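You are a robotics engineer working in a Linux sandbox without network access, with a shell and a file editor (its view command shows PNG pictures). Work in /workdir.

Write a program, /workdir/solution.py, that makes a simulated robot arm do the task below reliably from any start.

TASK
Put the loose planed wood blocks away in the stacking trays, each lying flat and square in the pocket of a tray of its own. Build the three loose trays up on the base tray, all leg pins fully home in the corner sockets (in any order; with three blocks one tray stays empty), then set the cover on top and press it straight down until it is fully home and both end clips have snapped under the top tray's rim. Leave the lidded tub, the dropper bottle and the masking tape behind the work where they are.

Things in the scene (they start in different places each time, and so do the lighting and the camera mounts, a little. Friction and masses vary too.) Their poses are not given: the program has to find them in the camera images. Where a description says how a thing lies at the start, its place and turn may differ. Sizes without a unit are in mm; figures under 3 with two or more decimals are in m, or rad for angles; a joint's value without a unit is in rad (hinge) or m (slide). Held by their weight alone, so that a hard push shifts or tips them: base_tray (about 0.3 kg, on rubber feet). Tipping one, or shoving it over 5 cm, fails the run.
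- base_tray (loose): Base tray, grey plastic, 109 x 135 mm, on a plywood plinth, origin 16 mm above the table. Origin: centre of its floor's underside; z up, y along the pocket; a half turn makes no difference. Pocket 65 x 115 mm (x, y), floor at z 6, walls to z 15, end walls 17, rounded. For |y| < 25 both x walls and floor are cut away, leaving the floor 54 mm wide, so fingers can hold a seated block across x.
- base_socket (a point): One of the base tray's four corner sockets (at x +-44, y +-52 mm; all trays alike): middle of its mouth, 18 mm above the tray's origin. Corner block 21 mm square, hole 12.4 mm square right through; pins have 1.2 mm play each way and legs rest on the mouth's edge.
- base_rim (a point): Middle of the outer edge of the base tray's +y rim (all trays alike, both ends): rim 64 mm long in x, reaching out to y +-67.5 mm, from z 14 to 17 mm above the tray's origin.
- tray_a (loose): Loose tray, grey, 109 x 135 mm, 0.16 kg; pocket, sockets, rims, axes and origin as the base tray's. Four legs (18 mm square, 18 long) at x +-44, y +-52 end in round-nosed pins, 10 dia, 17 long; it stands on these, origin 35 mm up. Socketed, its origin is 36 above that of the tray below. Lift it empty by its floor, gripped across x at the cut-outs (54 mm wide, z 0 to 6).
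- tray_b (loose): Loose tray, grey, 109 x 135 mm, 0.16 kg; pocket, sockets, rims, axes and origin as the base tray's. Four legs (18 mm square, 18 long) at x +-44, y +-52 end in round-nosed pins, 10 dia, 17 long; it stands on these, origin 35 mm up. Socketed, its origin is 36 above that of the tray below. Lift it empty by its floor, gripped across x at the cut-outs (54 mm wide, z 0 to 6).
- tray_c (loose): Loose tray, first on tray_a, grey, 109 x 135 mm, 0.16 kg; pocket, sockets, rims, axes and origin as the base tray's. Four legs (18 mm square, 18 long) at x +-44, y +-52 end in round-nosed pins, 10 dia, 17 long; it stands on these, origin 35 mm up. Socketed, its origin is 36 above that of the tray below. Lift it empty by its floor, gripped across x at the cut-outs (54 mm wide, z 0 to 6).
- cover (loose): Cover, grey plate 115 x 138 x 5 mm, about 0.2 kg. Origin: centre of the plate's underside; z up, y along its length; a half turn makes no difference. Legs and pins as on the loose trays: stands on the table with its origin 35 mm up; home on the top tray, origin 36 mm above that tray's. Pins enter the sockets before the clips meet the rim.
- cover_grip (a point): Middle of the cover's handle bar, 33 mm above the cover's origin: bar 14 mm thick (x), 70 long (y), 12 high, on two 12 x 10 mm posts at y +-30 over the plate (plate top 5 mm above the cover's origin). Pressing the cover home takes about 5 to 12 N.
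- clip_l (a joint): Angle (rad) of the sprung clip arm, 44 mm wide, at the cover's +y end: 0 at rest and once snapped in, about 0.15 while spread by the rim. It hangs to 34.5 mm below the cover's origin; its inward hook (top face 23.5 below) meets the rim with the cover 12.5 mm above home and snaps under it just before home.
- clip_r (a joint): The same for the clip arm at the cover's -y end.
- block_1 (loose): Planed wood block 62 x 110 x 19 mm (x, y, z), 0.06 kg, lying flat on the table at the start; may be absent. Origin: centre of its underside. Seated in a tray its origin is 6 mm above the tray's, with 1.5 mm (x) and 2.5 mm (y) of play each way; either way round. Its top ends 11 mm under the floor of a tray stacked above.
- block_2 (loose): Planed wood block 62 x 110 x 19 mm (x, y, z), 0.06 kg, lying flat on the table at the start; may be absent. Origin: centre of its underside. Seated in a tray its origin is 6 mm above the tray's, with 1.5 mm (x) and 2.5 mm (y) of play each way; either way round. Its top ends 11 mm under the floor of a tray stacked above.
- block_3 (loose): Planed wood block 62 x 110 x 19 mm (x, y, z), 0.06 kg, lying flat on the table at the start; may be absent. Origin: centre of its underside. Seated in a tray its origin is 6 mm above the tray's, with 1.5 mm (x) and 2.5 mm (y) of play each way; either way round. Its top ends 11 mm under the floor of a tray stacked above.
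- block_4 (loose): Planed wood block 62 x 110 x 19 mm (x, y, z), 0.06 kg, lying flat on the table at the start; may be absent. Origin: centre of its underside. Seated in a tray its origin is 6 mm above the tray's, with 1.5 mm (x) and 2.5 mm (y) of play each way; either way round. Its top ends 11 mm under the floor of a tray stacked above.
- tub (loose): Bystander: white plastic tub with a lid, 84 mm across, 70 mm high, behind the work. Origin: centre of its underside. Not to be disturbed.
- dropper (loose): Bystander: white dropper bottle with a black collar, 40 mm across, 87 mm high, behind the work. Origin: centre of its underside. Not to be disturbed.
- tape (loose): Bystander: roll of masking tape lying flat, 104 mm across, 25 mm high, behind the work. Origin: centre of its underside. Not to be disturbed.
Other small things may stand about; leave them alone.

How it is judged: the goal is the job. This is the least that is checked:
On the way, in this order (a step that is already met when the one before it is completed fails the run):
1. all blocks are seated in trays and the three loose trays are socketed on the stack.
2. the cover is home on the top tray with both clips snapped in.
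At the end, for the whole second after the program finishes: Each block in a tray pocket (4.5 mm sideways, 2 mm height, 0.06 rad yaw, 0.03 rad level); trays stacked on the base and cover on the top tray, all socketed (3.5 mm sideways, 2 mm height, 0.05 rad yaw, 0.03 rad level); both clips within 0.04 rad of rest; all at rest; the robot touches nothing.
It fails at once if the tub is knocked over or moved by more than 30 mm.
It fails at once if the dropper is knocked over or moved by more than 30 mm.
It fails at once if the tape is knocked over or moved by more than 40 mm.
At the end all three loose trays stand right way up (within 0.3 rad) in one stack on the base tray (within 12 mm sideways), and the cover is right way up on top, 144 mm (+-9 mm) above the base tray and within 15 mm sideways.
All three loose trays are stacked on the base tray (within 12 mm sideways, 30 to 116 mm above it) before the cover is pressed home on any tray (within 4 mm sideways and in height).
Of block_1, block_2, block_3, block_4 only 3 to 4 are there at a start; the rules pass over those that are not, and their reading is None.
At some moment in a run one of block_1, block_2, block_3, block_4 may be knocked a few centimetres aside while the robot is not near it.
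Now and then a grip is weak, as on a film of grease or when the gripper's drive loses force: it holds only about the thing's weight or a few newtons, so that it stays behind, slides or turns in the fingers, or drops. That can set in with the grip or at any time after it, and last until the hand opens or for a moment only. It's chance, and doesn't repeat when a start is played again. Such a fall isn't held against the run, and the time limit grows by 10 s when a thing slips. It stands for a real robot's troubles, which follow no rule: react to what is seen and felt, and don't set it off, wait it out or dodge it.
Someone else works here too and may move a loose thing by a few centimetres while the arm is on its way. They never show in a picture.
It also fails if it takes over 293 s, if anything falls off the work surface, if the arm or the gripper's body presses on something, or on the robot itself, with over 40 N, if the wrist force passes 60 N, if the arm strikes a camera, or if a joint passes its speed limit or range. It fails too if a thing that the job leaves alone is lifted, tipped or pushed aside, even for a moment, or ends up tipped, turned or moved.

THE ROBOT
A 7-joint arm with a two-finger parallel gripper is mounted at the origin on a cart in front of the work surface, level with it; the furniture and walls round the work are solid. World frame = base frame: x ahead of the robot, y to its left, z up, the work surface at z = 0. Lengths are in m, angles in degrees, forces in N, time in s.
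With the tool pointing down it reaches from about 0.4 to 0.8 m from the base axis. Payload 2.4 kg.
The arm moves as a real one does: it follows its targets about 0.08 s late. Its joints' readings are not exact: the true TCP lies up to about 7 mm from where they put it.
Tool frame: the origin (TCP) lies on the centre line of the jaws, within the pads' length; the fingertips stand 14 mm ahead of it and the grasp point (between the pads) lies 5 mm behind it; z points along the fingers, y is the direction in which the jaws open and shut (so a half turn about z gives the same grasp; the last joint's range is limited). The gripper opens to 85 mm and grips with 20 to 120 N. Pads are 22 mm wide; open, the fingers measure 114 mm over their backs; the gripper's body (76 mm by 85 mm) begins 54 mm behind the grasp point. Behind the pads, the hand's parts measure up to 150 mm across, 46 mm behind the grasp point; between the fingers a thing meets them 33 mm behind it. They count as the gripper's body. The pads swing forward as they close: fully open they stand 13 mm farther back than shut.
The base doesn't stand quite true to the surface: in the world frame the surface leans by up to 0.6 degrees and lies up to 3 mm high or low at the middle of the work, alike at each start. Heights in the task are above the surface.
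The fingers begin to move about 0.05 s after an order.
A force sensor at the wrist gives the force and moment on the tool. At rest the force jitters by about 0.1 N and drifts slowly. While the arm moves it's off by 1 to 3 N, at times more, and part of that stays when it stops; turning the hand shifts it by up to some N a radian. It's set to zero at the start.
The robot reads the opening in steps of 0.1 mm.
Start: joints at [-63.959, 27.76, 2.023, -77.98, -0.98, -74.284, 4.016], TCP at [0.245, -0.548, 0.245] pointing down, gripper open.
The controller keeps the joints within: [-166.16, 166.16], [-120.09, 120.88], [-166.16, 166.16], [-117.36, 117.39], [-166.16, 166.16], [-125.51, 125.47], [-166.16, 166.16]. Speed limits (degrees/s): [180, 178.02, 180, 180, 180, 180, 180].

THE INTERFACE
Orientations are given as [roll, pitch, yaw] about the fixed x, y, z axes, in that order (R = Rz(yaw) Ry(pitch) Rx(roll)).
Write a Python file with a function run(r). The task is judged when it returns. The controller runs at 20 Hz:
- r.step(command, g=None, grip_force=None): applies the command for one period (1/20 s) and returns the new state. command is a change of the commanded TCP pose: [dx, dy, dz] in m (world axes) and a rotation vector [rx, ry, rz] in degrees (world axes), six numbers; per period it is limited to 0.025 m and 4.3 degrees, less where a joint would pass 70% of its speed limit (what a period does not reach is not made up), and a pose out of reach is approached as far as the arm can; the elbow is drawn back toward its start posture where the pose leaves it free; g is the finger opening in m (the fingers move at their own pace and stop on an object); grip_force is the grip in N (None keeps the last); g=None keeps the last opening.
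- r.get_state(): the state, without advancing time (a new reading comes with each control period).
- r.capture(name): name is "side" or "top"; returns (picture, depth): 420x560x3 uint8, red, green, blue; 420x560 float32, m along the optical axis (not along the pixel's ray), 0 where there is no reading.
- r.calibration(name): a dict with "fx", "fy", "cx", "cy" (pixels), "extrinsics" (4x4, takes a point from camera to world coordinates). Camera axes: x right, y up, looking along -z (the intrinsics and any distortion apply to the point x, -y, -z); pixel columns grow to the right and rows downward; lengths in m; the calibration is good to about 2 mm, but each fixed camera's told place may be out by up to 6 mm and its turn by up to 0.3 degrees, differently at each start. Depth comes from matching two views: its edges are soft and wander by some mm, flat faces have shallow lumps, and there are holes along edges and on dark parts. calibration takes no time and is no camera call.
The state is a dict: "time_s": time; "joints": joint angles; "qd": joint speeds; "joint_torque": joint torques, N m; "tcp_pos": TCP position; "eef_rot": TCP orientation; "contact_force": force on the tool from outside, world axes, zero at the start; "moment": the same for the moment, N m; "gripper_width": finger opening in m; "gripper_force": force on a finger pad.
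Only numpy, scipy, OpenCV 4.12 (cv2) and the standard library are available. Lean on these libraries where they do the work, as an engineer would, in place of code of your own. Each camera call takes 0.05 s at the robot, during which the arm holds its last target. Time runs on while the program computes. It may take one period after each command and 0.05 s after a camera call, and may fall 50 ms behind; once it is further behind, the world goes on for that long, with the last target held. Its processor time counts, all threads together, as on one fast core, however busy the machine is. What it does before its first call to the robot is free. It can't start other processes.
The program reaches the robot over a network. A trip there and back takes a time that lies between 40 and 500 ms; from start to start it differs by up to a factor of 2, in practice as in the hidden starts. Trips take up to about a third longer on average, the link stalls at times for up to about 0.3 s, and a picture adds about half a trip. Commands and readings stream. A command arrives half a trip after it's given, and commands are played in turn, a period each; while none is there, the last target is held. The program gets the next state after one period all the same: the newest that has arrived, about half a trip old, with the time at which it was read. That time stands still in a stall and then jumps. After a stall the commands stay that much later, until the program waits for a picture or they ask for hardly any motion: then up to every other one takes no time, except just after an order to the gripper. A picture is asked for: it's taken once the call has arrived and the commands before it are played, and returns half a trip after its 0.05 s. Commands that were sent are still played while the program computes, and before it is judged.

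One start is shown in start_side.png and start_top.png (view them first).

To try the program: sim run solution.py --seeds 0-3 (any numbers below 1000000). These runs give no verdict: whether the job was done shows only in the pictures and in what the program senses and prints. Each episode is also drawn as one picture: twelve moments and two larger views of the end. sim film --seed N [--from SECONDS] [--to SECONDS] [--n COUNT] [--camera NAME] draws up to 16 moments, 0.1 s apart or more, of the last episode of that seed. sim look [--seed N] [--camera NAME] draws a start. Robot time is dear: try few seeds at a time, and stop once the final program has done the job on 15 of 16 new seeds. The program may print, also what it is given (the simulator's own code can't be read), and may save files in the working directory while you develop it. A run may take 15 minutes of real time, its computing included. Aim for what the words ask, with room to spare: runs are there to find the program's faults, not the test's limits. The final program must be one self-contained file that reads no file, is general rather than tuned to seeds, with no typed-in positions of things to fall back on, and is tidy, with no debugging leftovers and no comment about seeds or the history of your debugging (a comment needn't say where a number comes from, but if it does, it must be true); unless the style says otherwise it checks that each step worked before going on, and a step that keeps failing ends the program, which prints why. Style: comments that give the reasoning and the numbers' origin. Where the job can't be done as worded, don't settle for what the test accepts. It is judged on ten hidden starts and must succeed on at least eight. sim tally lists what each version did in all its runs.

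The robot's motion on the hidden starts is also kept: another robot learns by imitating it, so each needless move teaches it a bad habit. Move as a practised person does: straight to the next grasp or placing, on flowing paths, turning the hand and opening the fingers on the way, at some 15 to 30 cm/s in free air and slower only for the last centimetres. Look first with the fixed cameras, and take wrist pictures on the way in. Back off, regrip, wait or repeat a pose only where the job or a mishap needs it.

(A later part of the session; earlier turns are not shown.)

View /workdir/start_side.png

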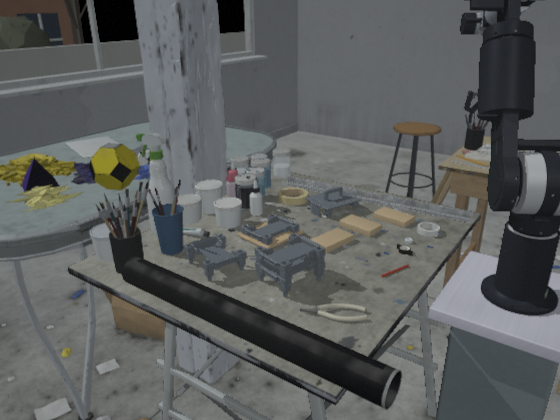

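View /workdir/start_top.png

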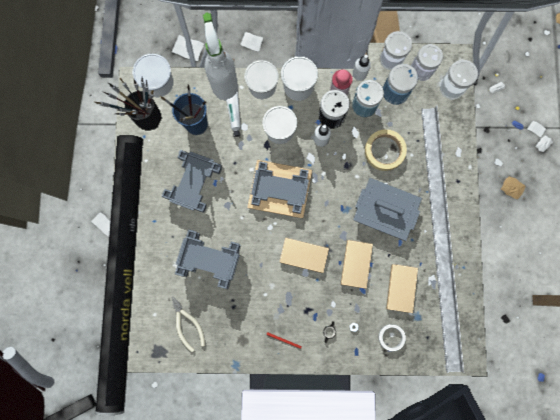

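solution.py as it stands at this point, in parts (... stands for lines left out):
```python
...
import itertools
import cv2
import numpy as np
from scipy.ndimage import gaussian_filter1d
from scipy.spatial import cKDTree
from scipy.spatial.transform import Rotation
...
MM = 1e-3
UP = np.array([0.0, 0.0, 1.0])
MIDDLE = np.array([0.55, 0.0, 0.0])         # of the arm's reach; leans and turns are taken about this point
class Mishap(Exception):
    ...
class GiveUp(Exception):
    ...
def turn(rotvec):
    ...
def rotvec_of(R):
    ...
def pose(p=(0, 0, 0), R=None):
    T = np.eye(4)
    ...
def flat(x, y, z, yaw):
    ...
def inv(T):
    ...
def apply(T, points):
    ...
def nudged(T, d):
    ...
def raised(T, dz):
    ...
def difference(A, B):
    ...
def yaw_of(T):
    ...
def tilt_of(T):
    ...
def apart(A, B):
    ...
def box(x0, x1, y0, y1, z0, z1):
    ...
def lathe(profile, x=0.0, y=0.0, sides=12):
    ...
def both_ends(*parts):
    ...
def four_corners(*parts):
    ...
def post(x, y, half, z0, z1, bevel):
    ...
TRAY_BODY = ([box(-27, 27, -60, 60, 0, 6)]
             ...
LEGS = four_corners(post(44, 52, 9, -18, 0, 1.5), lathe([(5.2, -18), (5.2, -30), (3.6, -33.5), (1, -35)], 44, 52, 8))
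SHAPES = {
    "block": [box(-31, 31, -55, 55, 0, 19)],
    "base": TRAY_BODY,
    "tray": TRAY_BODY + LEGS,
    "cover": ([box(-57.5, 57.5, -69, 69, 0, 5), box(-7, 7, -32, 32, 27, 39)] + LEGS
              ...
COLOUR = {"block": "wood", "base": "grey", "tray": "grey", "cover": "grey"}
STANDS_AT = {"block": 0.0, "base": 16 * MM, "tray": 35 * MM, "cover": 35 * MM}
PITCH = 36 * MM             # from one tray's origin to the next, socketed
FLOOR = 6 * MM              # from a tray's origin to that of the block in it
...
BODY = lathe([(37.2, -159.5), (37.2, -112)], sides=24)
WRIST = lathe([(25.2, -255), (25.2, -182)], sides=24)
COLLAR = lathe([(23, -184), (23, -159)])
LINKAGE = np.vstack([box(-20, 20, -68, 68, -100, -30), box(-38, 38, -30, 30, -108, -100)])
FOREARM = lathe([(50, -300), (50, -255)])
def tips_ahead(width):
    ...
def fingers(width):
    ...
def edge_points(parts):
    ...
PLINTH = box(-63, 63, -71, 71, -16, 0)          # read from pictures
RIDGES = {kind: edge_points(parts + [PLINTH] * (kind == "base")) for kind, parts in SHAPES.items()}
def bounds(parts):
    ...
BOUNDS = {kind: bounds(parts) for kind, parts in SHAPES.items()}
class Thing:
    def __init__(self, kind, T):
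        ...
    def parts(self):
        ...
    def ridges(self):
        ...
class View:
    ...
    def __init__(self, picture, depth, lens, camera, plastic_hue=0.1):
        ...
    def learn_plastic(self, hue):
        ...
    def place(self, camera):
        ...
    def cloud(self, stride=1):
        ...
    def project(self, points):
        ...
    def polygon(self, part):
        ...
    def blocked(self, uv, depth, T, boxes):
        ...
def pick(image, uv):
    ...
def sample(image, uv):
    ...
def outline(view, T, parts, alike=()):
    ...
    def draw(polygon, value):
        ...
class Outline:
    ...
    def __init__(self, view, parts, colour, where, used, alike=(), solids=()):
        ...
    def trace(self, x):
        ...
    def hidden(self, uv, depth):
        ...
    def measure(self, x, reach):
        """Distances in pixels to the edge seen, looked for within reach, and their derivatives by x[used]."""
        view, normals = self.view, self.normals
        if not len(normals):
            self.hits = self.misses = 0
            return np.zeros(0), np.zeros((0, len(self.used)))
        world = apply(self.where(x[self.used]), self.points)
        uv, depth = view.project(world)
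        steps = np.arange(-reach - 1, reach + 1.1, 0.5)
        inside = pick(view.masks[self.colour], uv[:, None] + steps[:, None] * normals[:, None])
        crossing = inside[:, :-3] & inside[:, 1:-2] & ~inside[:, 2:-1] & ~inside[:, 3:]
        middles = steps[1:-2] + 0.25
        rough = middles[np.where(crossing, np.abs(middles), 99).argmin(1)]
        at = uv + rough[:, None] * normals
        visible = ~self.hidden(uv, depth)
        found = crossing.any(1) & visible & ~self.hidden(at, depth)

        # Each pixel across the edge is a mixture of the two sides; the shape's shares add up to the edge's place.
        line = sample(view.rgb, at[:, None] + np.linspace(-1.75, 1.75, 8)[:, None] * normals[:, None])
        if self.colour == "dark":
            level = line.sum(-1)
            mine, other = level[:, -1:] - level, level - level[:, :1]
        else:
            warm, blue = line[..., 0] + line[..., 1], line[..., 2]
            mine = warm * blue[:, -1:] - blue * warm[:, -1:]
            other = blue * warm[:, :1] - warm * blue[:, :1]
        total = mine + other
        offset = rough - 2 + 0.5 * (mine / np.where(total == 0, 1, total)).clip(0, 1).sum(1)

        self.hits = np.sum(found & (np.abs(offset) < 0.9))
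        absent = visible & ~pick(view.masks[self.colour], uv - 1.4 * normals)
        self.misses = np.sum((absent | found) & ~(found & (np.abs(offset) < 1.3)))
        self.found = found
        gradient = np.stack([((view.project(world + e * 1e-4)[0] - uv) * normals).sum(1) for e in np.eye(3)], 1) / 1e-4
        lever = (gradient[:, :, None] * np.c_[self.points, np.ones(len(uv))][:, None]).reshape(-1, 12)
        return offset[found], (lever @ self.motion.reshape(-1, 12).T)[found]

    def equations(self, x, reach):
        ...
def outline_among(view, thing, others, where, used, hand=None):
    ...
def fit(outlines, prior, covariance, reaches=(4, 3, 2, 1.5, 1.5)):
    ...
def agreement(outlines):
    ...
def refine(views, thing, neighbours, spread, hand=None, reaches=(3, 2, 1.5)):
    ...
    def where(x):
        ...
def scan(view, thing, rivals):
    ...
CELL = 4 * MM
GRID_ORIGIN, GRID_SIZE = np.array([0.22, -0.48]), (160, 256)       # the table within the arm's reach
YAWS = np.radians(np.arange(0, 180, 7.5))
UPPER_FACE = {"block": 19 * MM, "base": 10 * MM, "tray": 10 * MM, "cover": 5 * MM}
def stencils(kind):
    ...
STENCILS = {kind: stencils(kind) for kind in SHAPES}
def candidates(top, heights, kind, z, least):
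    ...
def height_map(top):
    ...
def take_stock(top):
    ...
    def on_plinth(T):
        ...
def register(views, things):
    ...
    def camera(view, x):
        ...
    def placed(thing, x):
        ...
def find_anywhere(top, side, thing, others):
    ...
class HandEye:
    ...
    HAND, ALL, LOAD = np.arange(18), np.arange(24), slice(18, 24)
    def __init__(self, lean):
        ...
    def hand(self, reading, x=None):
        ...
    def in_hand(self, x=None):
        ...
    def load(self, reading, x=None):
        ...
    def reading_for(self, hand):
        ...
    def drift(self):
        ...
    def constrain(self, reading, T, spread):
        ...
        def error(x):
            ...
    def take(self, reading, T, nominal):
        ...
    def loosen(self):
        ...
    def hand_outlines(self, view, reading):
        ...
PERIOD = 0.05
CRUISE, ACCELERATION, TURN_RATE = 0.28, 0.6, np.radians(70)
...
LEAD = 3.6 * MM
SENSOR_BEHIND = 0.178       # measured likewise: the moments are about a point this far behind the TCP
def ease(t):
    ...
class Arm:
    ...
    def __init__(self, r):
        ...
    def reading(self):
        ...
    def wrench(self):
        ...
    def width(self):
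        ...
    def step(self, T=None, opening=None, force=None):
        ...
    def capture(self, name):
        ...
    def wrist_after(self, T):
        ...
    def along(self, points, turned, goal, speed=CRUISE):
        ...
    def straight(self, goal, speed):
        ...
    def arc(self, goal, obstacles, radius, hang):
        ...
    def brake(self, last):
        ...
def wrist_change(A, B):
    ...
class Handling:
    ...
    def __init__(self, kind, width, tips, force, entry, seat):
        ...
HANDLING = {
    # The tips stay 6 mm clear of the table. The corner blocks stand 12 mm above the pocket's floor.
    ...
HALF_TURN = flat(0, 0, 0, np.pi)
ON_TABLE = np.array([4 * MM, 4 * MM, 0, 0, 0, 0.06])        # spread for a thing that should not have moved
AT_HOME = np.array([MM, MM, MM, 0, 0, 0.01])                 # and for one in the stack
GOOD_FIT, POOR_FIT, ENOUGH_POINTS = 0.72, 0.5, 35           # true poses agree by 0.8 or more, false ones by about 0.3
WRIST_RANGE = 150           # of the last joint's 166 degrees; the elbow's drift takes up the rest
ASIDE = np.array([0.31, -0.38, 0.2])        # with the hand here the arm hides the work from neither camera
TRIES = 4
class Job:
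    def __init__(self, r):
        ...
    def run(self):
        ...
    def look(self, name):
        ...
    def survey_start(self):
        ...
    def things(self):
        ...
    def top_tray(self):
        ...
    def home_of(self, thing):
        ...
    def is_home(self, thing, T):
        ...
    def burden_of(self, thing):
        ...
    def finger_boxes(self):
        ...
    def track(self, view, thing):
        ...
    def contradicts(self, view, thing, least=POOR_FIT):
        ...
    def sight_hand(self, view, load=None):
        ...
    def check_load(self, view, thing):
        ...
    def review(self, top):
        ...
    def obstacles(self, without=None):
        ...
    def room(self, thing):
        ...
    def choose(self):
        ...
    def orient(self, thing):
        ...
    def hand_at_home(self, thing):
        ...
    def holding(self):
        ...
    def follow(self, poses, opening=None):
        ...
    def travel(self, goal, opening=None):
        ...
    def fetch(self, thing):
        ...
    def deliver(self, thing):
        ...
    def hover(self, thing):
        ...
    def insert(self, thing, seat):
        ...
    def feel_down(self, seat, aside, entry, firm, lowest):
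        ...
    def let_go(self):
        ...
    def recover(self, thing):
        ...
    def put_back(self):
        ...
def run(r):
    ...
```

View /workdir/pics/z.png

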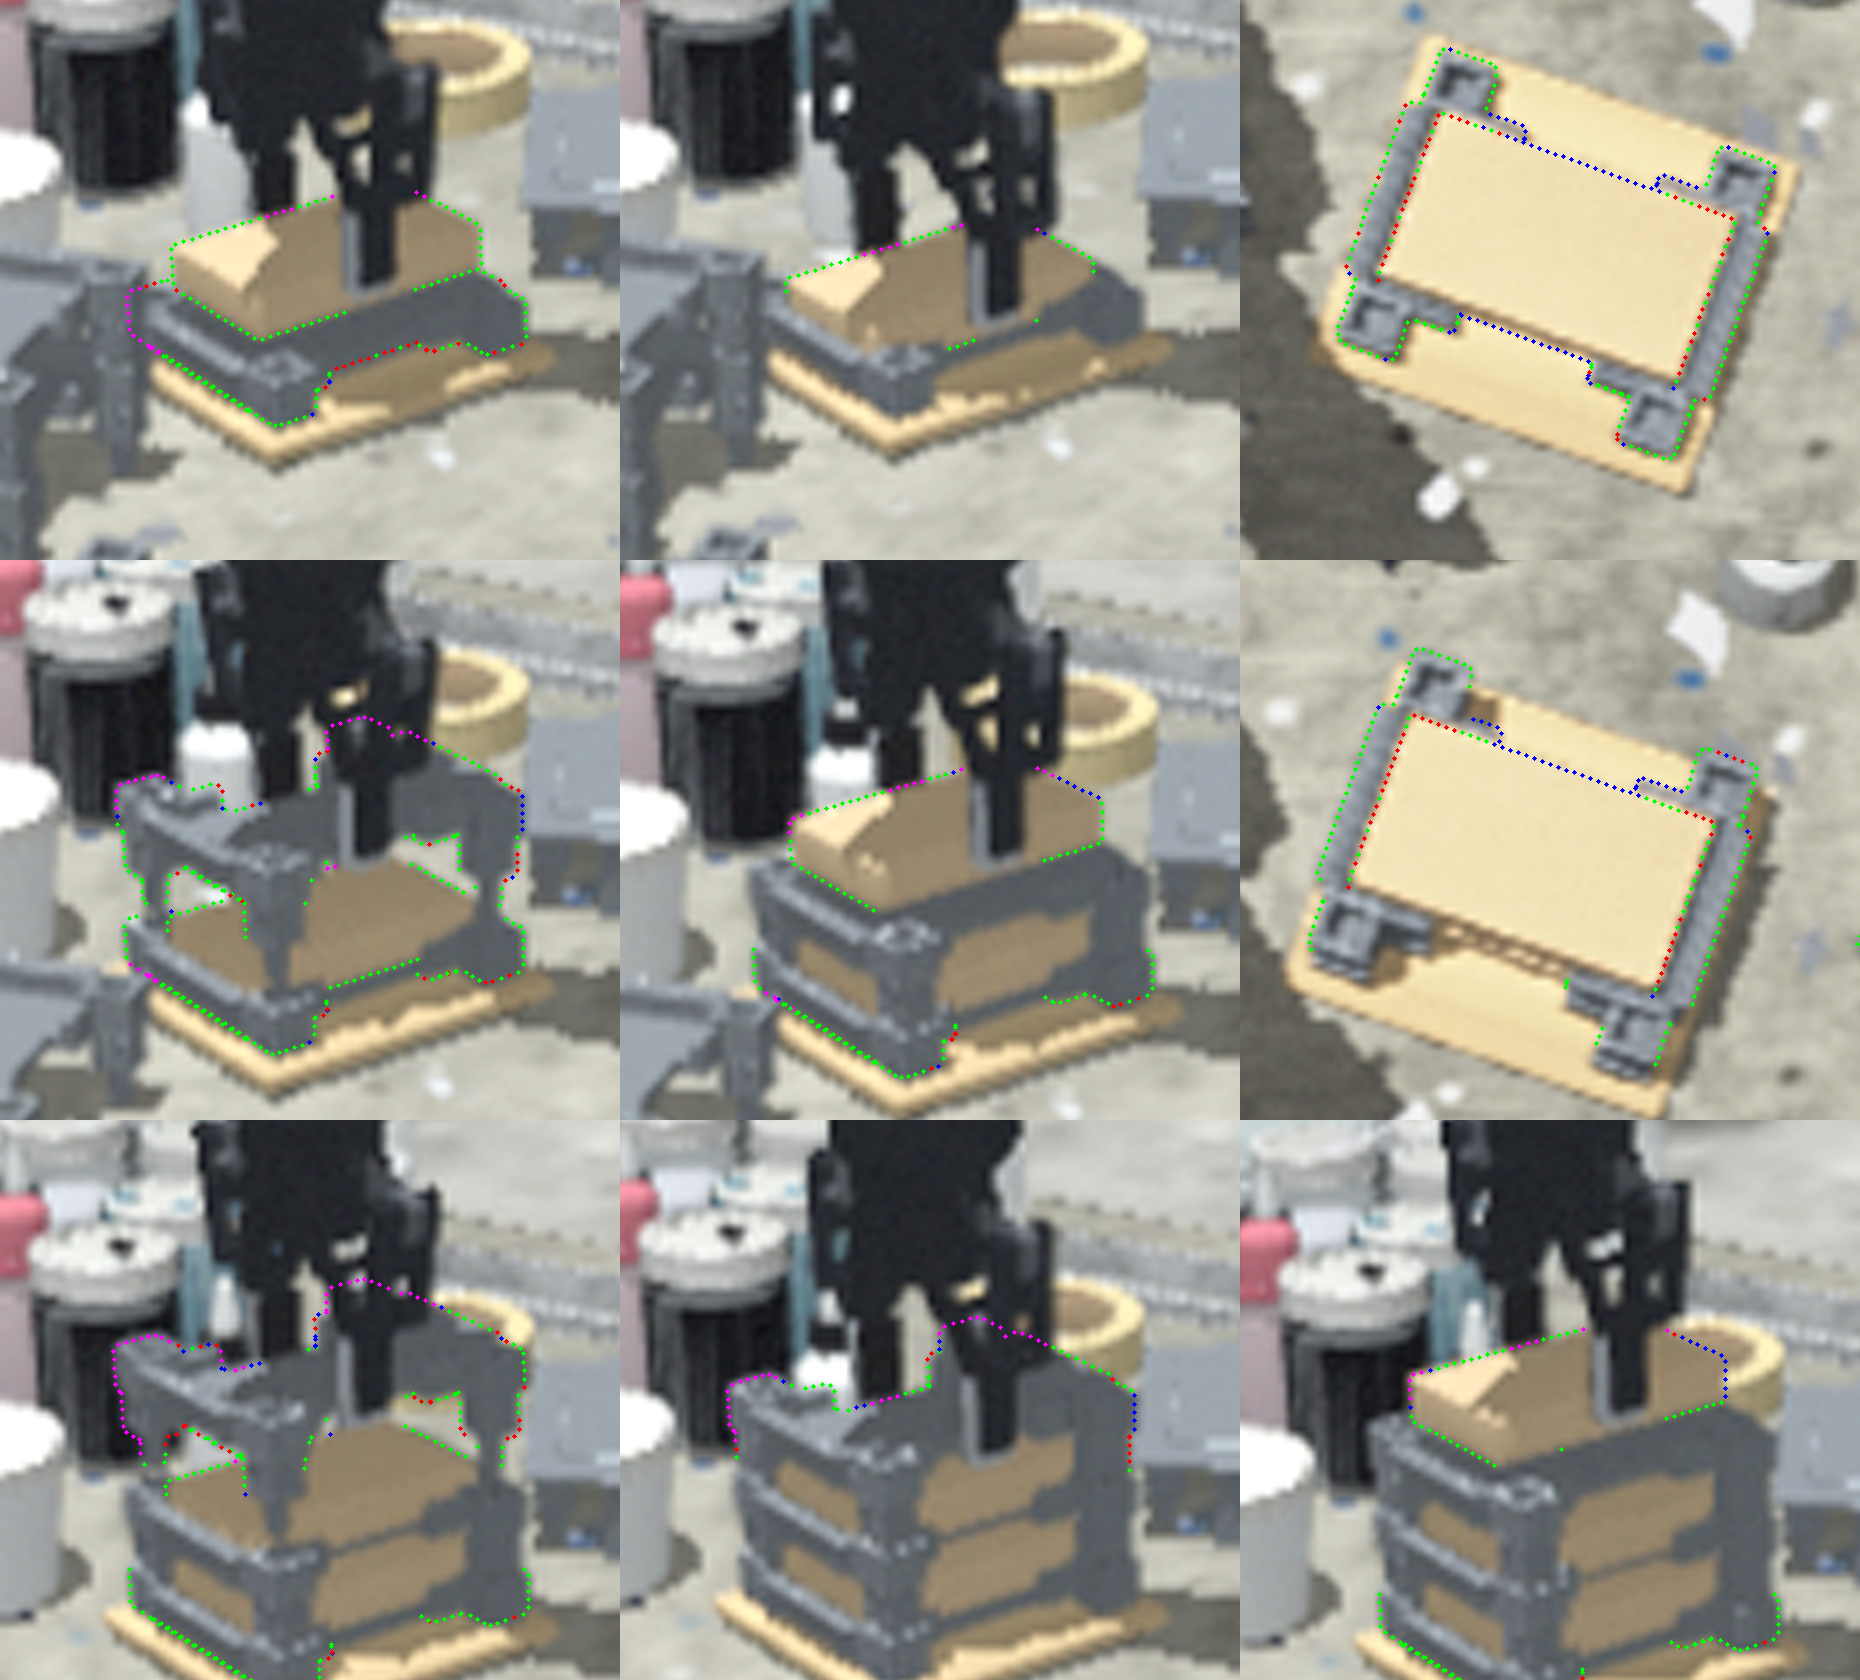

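```bash
cd /workdir; cat > t8.py <<'E'
import pickle,glob,time,sys
src=open('solution.py').read()
G=float(sys.argv[1])
src=src.replace('''        if self.colour == "dark":
            level''','''        line=(line/255)**%f
        if self.colour == "dark":
            level'''%G)
exec(src+open('src/z_dev.py').read())
class Fake:
    def __init__(s,d): s.d=d
    def get_state(s): return s.d['s']
    def calibration(s,n): return s.d['cal_'+n]
    def capture(s,n): return s.d[n][0]
R={}
for f in sorted(glob.glob('data/c*')):
    j=Job(Fake(pickle.load(open(f,'rb'))))
    for i,o in enumerate(LAST[0]):
        uv,off,f=o.last; g=f&(abs(off)<1.2); A=np.c_[o.normals[g],np.ones(g.sum())]; c=np.linalg.lstsq(A,off[g],rcond=None)[0]
        R.setdefault((i%2,len(o.parts)),[]).append(np.r_[c,np.std(off[g]-A@c)])
for k,v in sorted(R.items()): print(k,np.mean(v,0),np.std(v,0))
E
for g in 1 1.6 2.2; do echo $g; python3 t8.py $g; done
```

```text
1
(0, 1) [-0.02 -0.01  0.19  0.17] [0.03 0.05 0.09 0.03]
(0, 15) [ 0.01 -0.03 -0.33  0.21] [0.04 0.02 0.06 0.01]
(0, 16) [ 0.02  0.02 -0.08  0.2 ] [0.02 0.03 0.1  0.03]
(0, 23) [ 0.04  0.01 -0.11  0.26] [0.05 0.04 0.07 0.02]
(0, 46) [-0.01 -0.02 -0.08  0.26] [0.03 0.03 0.05 0.03]
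(1, 1) [ 0.02 -0.03 -0.08  0.18] [0.06 0.06 0.08 0.04]
(1, 15) [ 0.02  0.06 -0.13  0.35] [0.05 0.08 0.07 0.02]
(1, 16) [-0.02  0.06 -0.29  0.26] [0.03 0.05 0.06 0.03]
(1, 23) [-0.07 -0.   -0.23  0.3 ] [0.07 0.06 0.09 0.04]
(1, 46) [-0.    0.02 -0.22  0.3 ] [0.04 0.07 0.08 0.04]
1.6
(0, 1) [-0.   -0.01  0.16  0.17] [0.02 0.04 0.09 0.03]
(0, 15) [-0.01 -0.03 -0.3   0.21] [0.04 0.02 0.05 0.01]
(0, 16) [ 0.    0.01 -0.1   0.2 ] [0.03 0.03 0.09 0.03]
(0, 23) [ 0.02  0.   -0.12  0.26] [0.04 0.04 0.06 0.02]
(0, 46) [-0.01 -0.01 -0.06  0.27] [0.04 0.03 0.05 0.03]
(1, 1) [ 0.   -0.01 -0.06  0.18] [0.06 0.05 0.06 0.04]
(1, 15) [ 0.04  0.02 -0.06  0.36] [0.04 0.08 0.06 0.02]
(1, 16) [-0.02  0.03 -0.28  0.28] [0.03 0.06 0.05 0.03]
(1, 23) [-0.05 -0.02 -0.19  0.3 ] [0.07 0.06 0.07 0.04]
(1, 46) [ 0.    0.01 -0.16  0.3 ] [0.03 0.09 0.07 0.05]
2.2
(0, 1) [ 0.01 -0.    0.13  0.18] [0.02 0.05 0.09 0.03]
(0, 15) [-0.03 -0.02 -0.27  0.23] [0.03 0.03 0.04 0.02]
(0, 16) [-0.01  0.01 -0.13  0.2 ] [0.03 0.02 0.09 0.03]
(0, 23) [ 0.01 -0.   -0.12  0.27] [0.05 0.04 0.05 0.02]
(0, 46) [-0.02 -0.01 -0.04  0.27] [0.06 0.04 0.05 0.04]
(1, 1) [-0.01  0.01 -0.03  0.19] [0.06 0.06 0.06 0.04]
(1, 15) [ 0.06 -0.01  0.    0.38] [0.04 0.09 0.06 0.01]
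(1, 16) [-0.01  0.   -0.27  0.3 ] [0.03 0.06 0.05 0.04]
(1, 23) [-0.04 -0.05 -0.15  0.32] [0.07 0.07 0.06 0.04]
(1, 46) [ 0.01 -0.   -0.11  0.31] [0.03 0.09 0.07 0.05]
```

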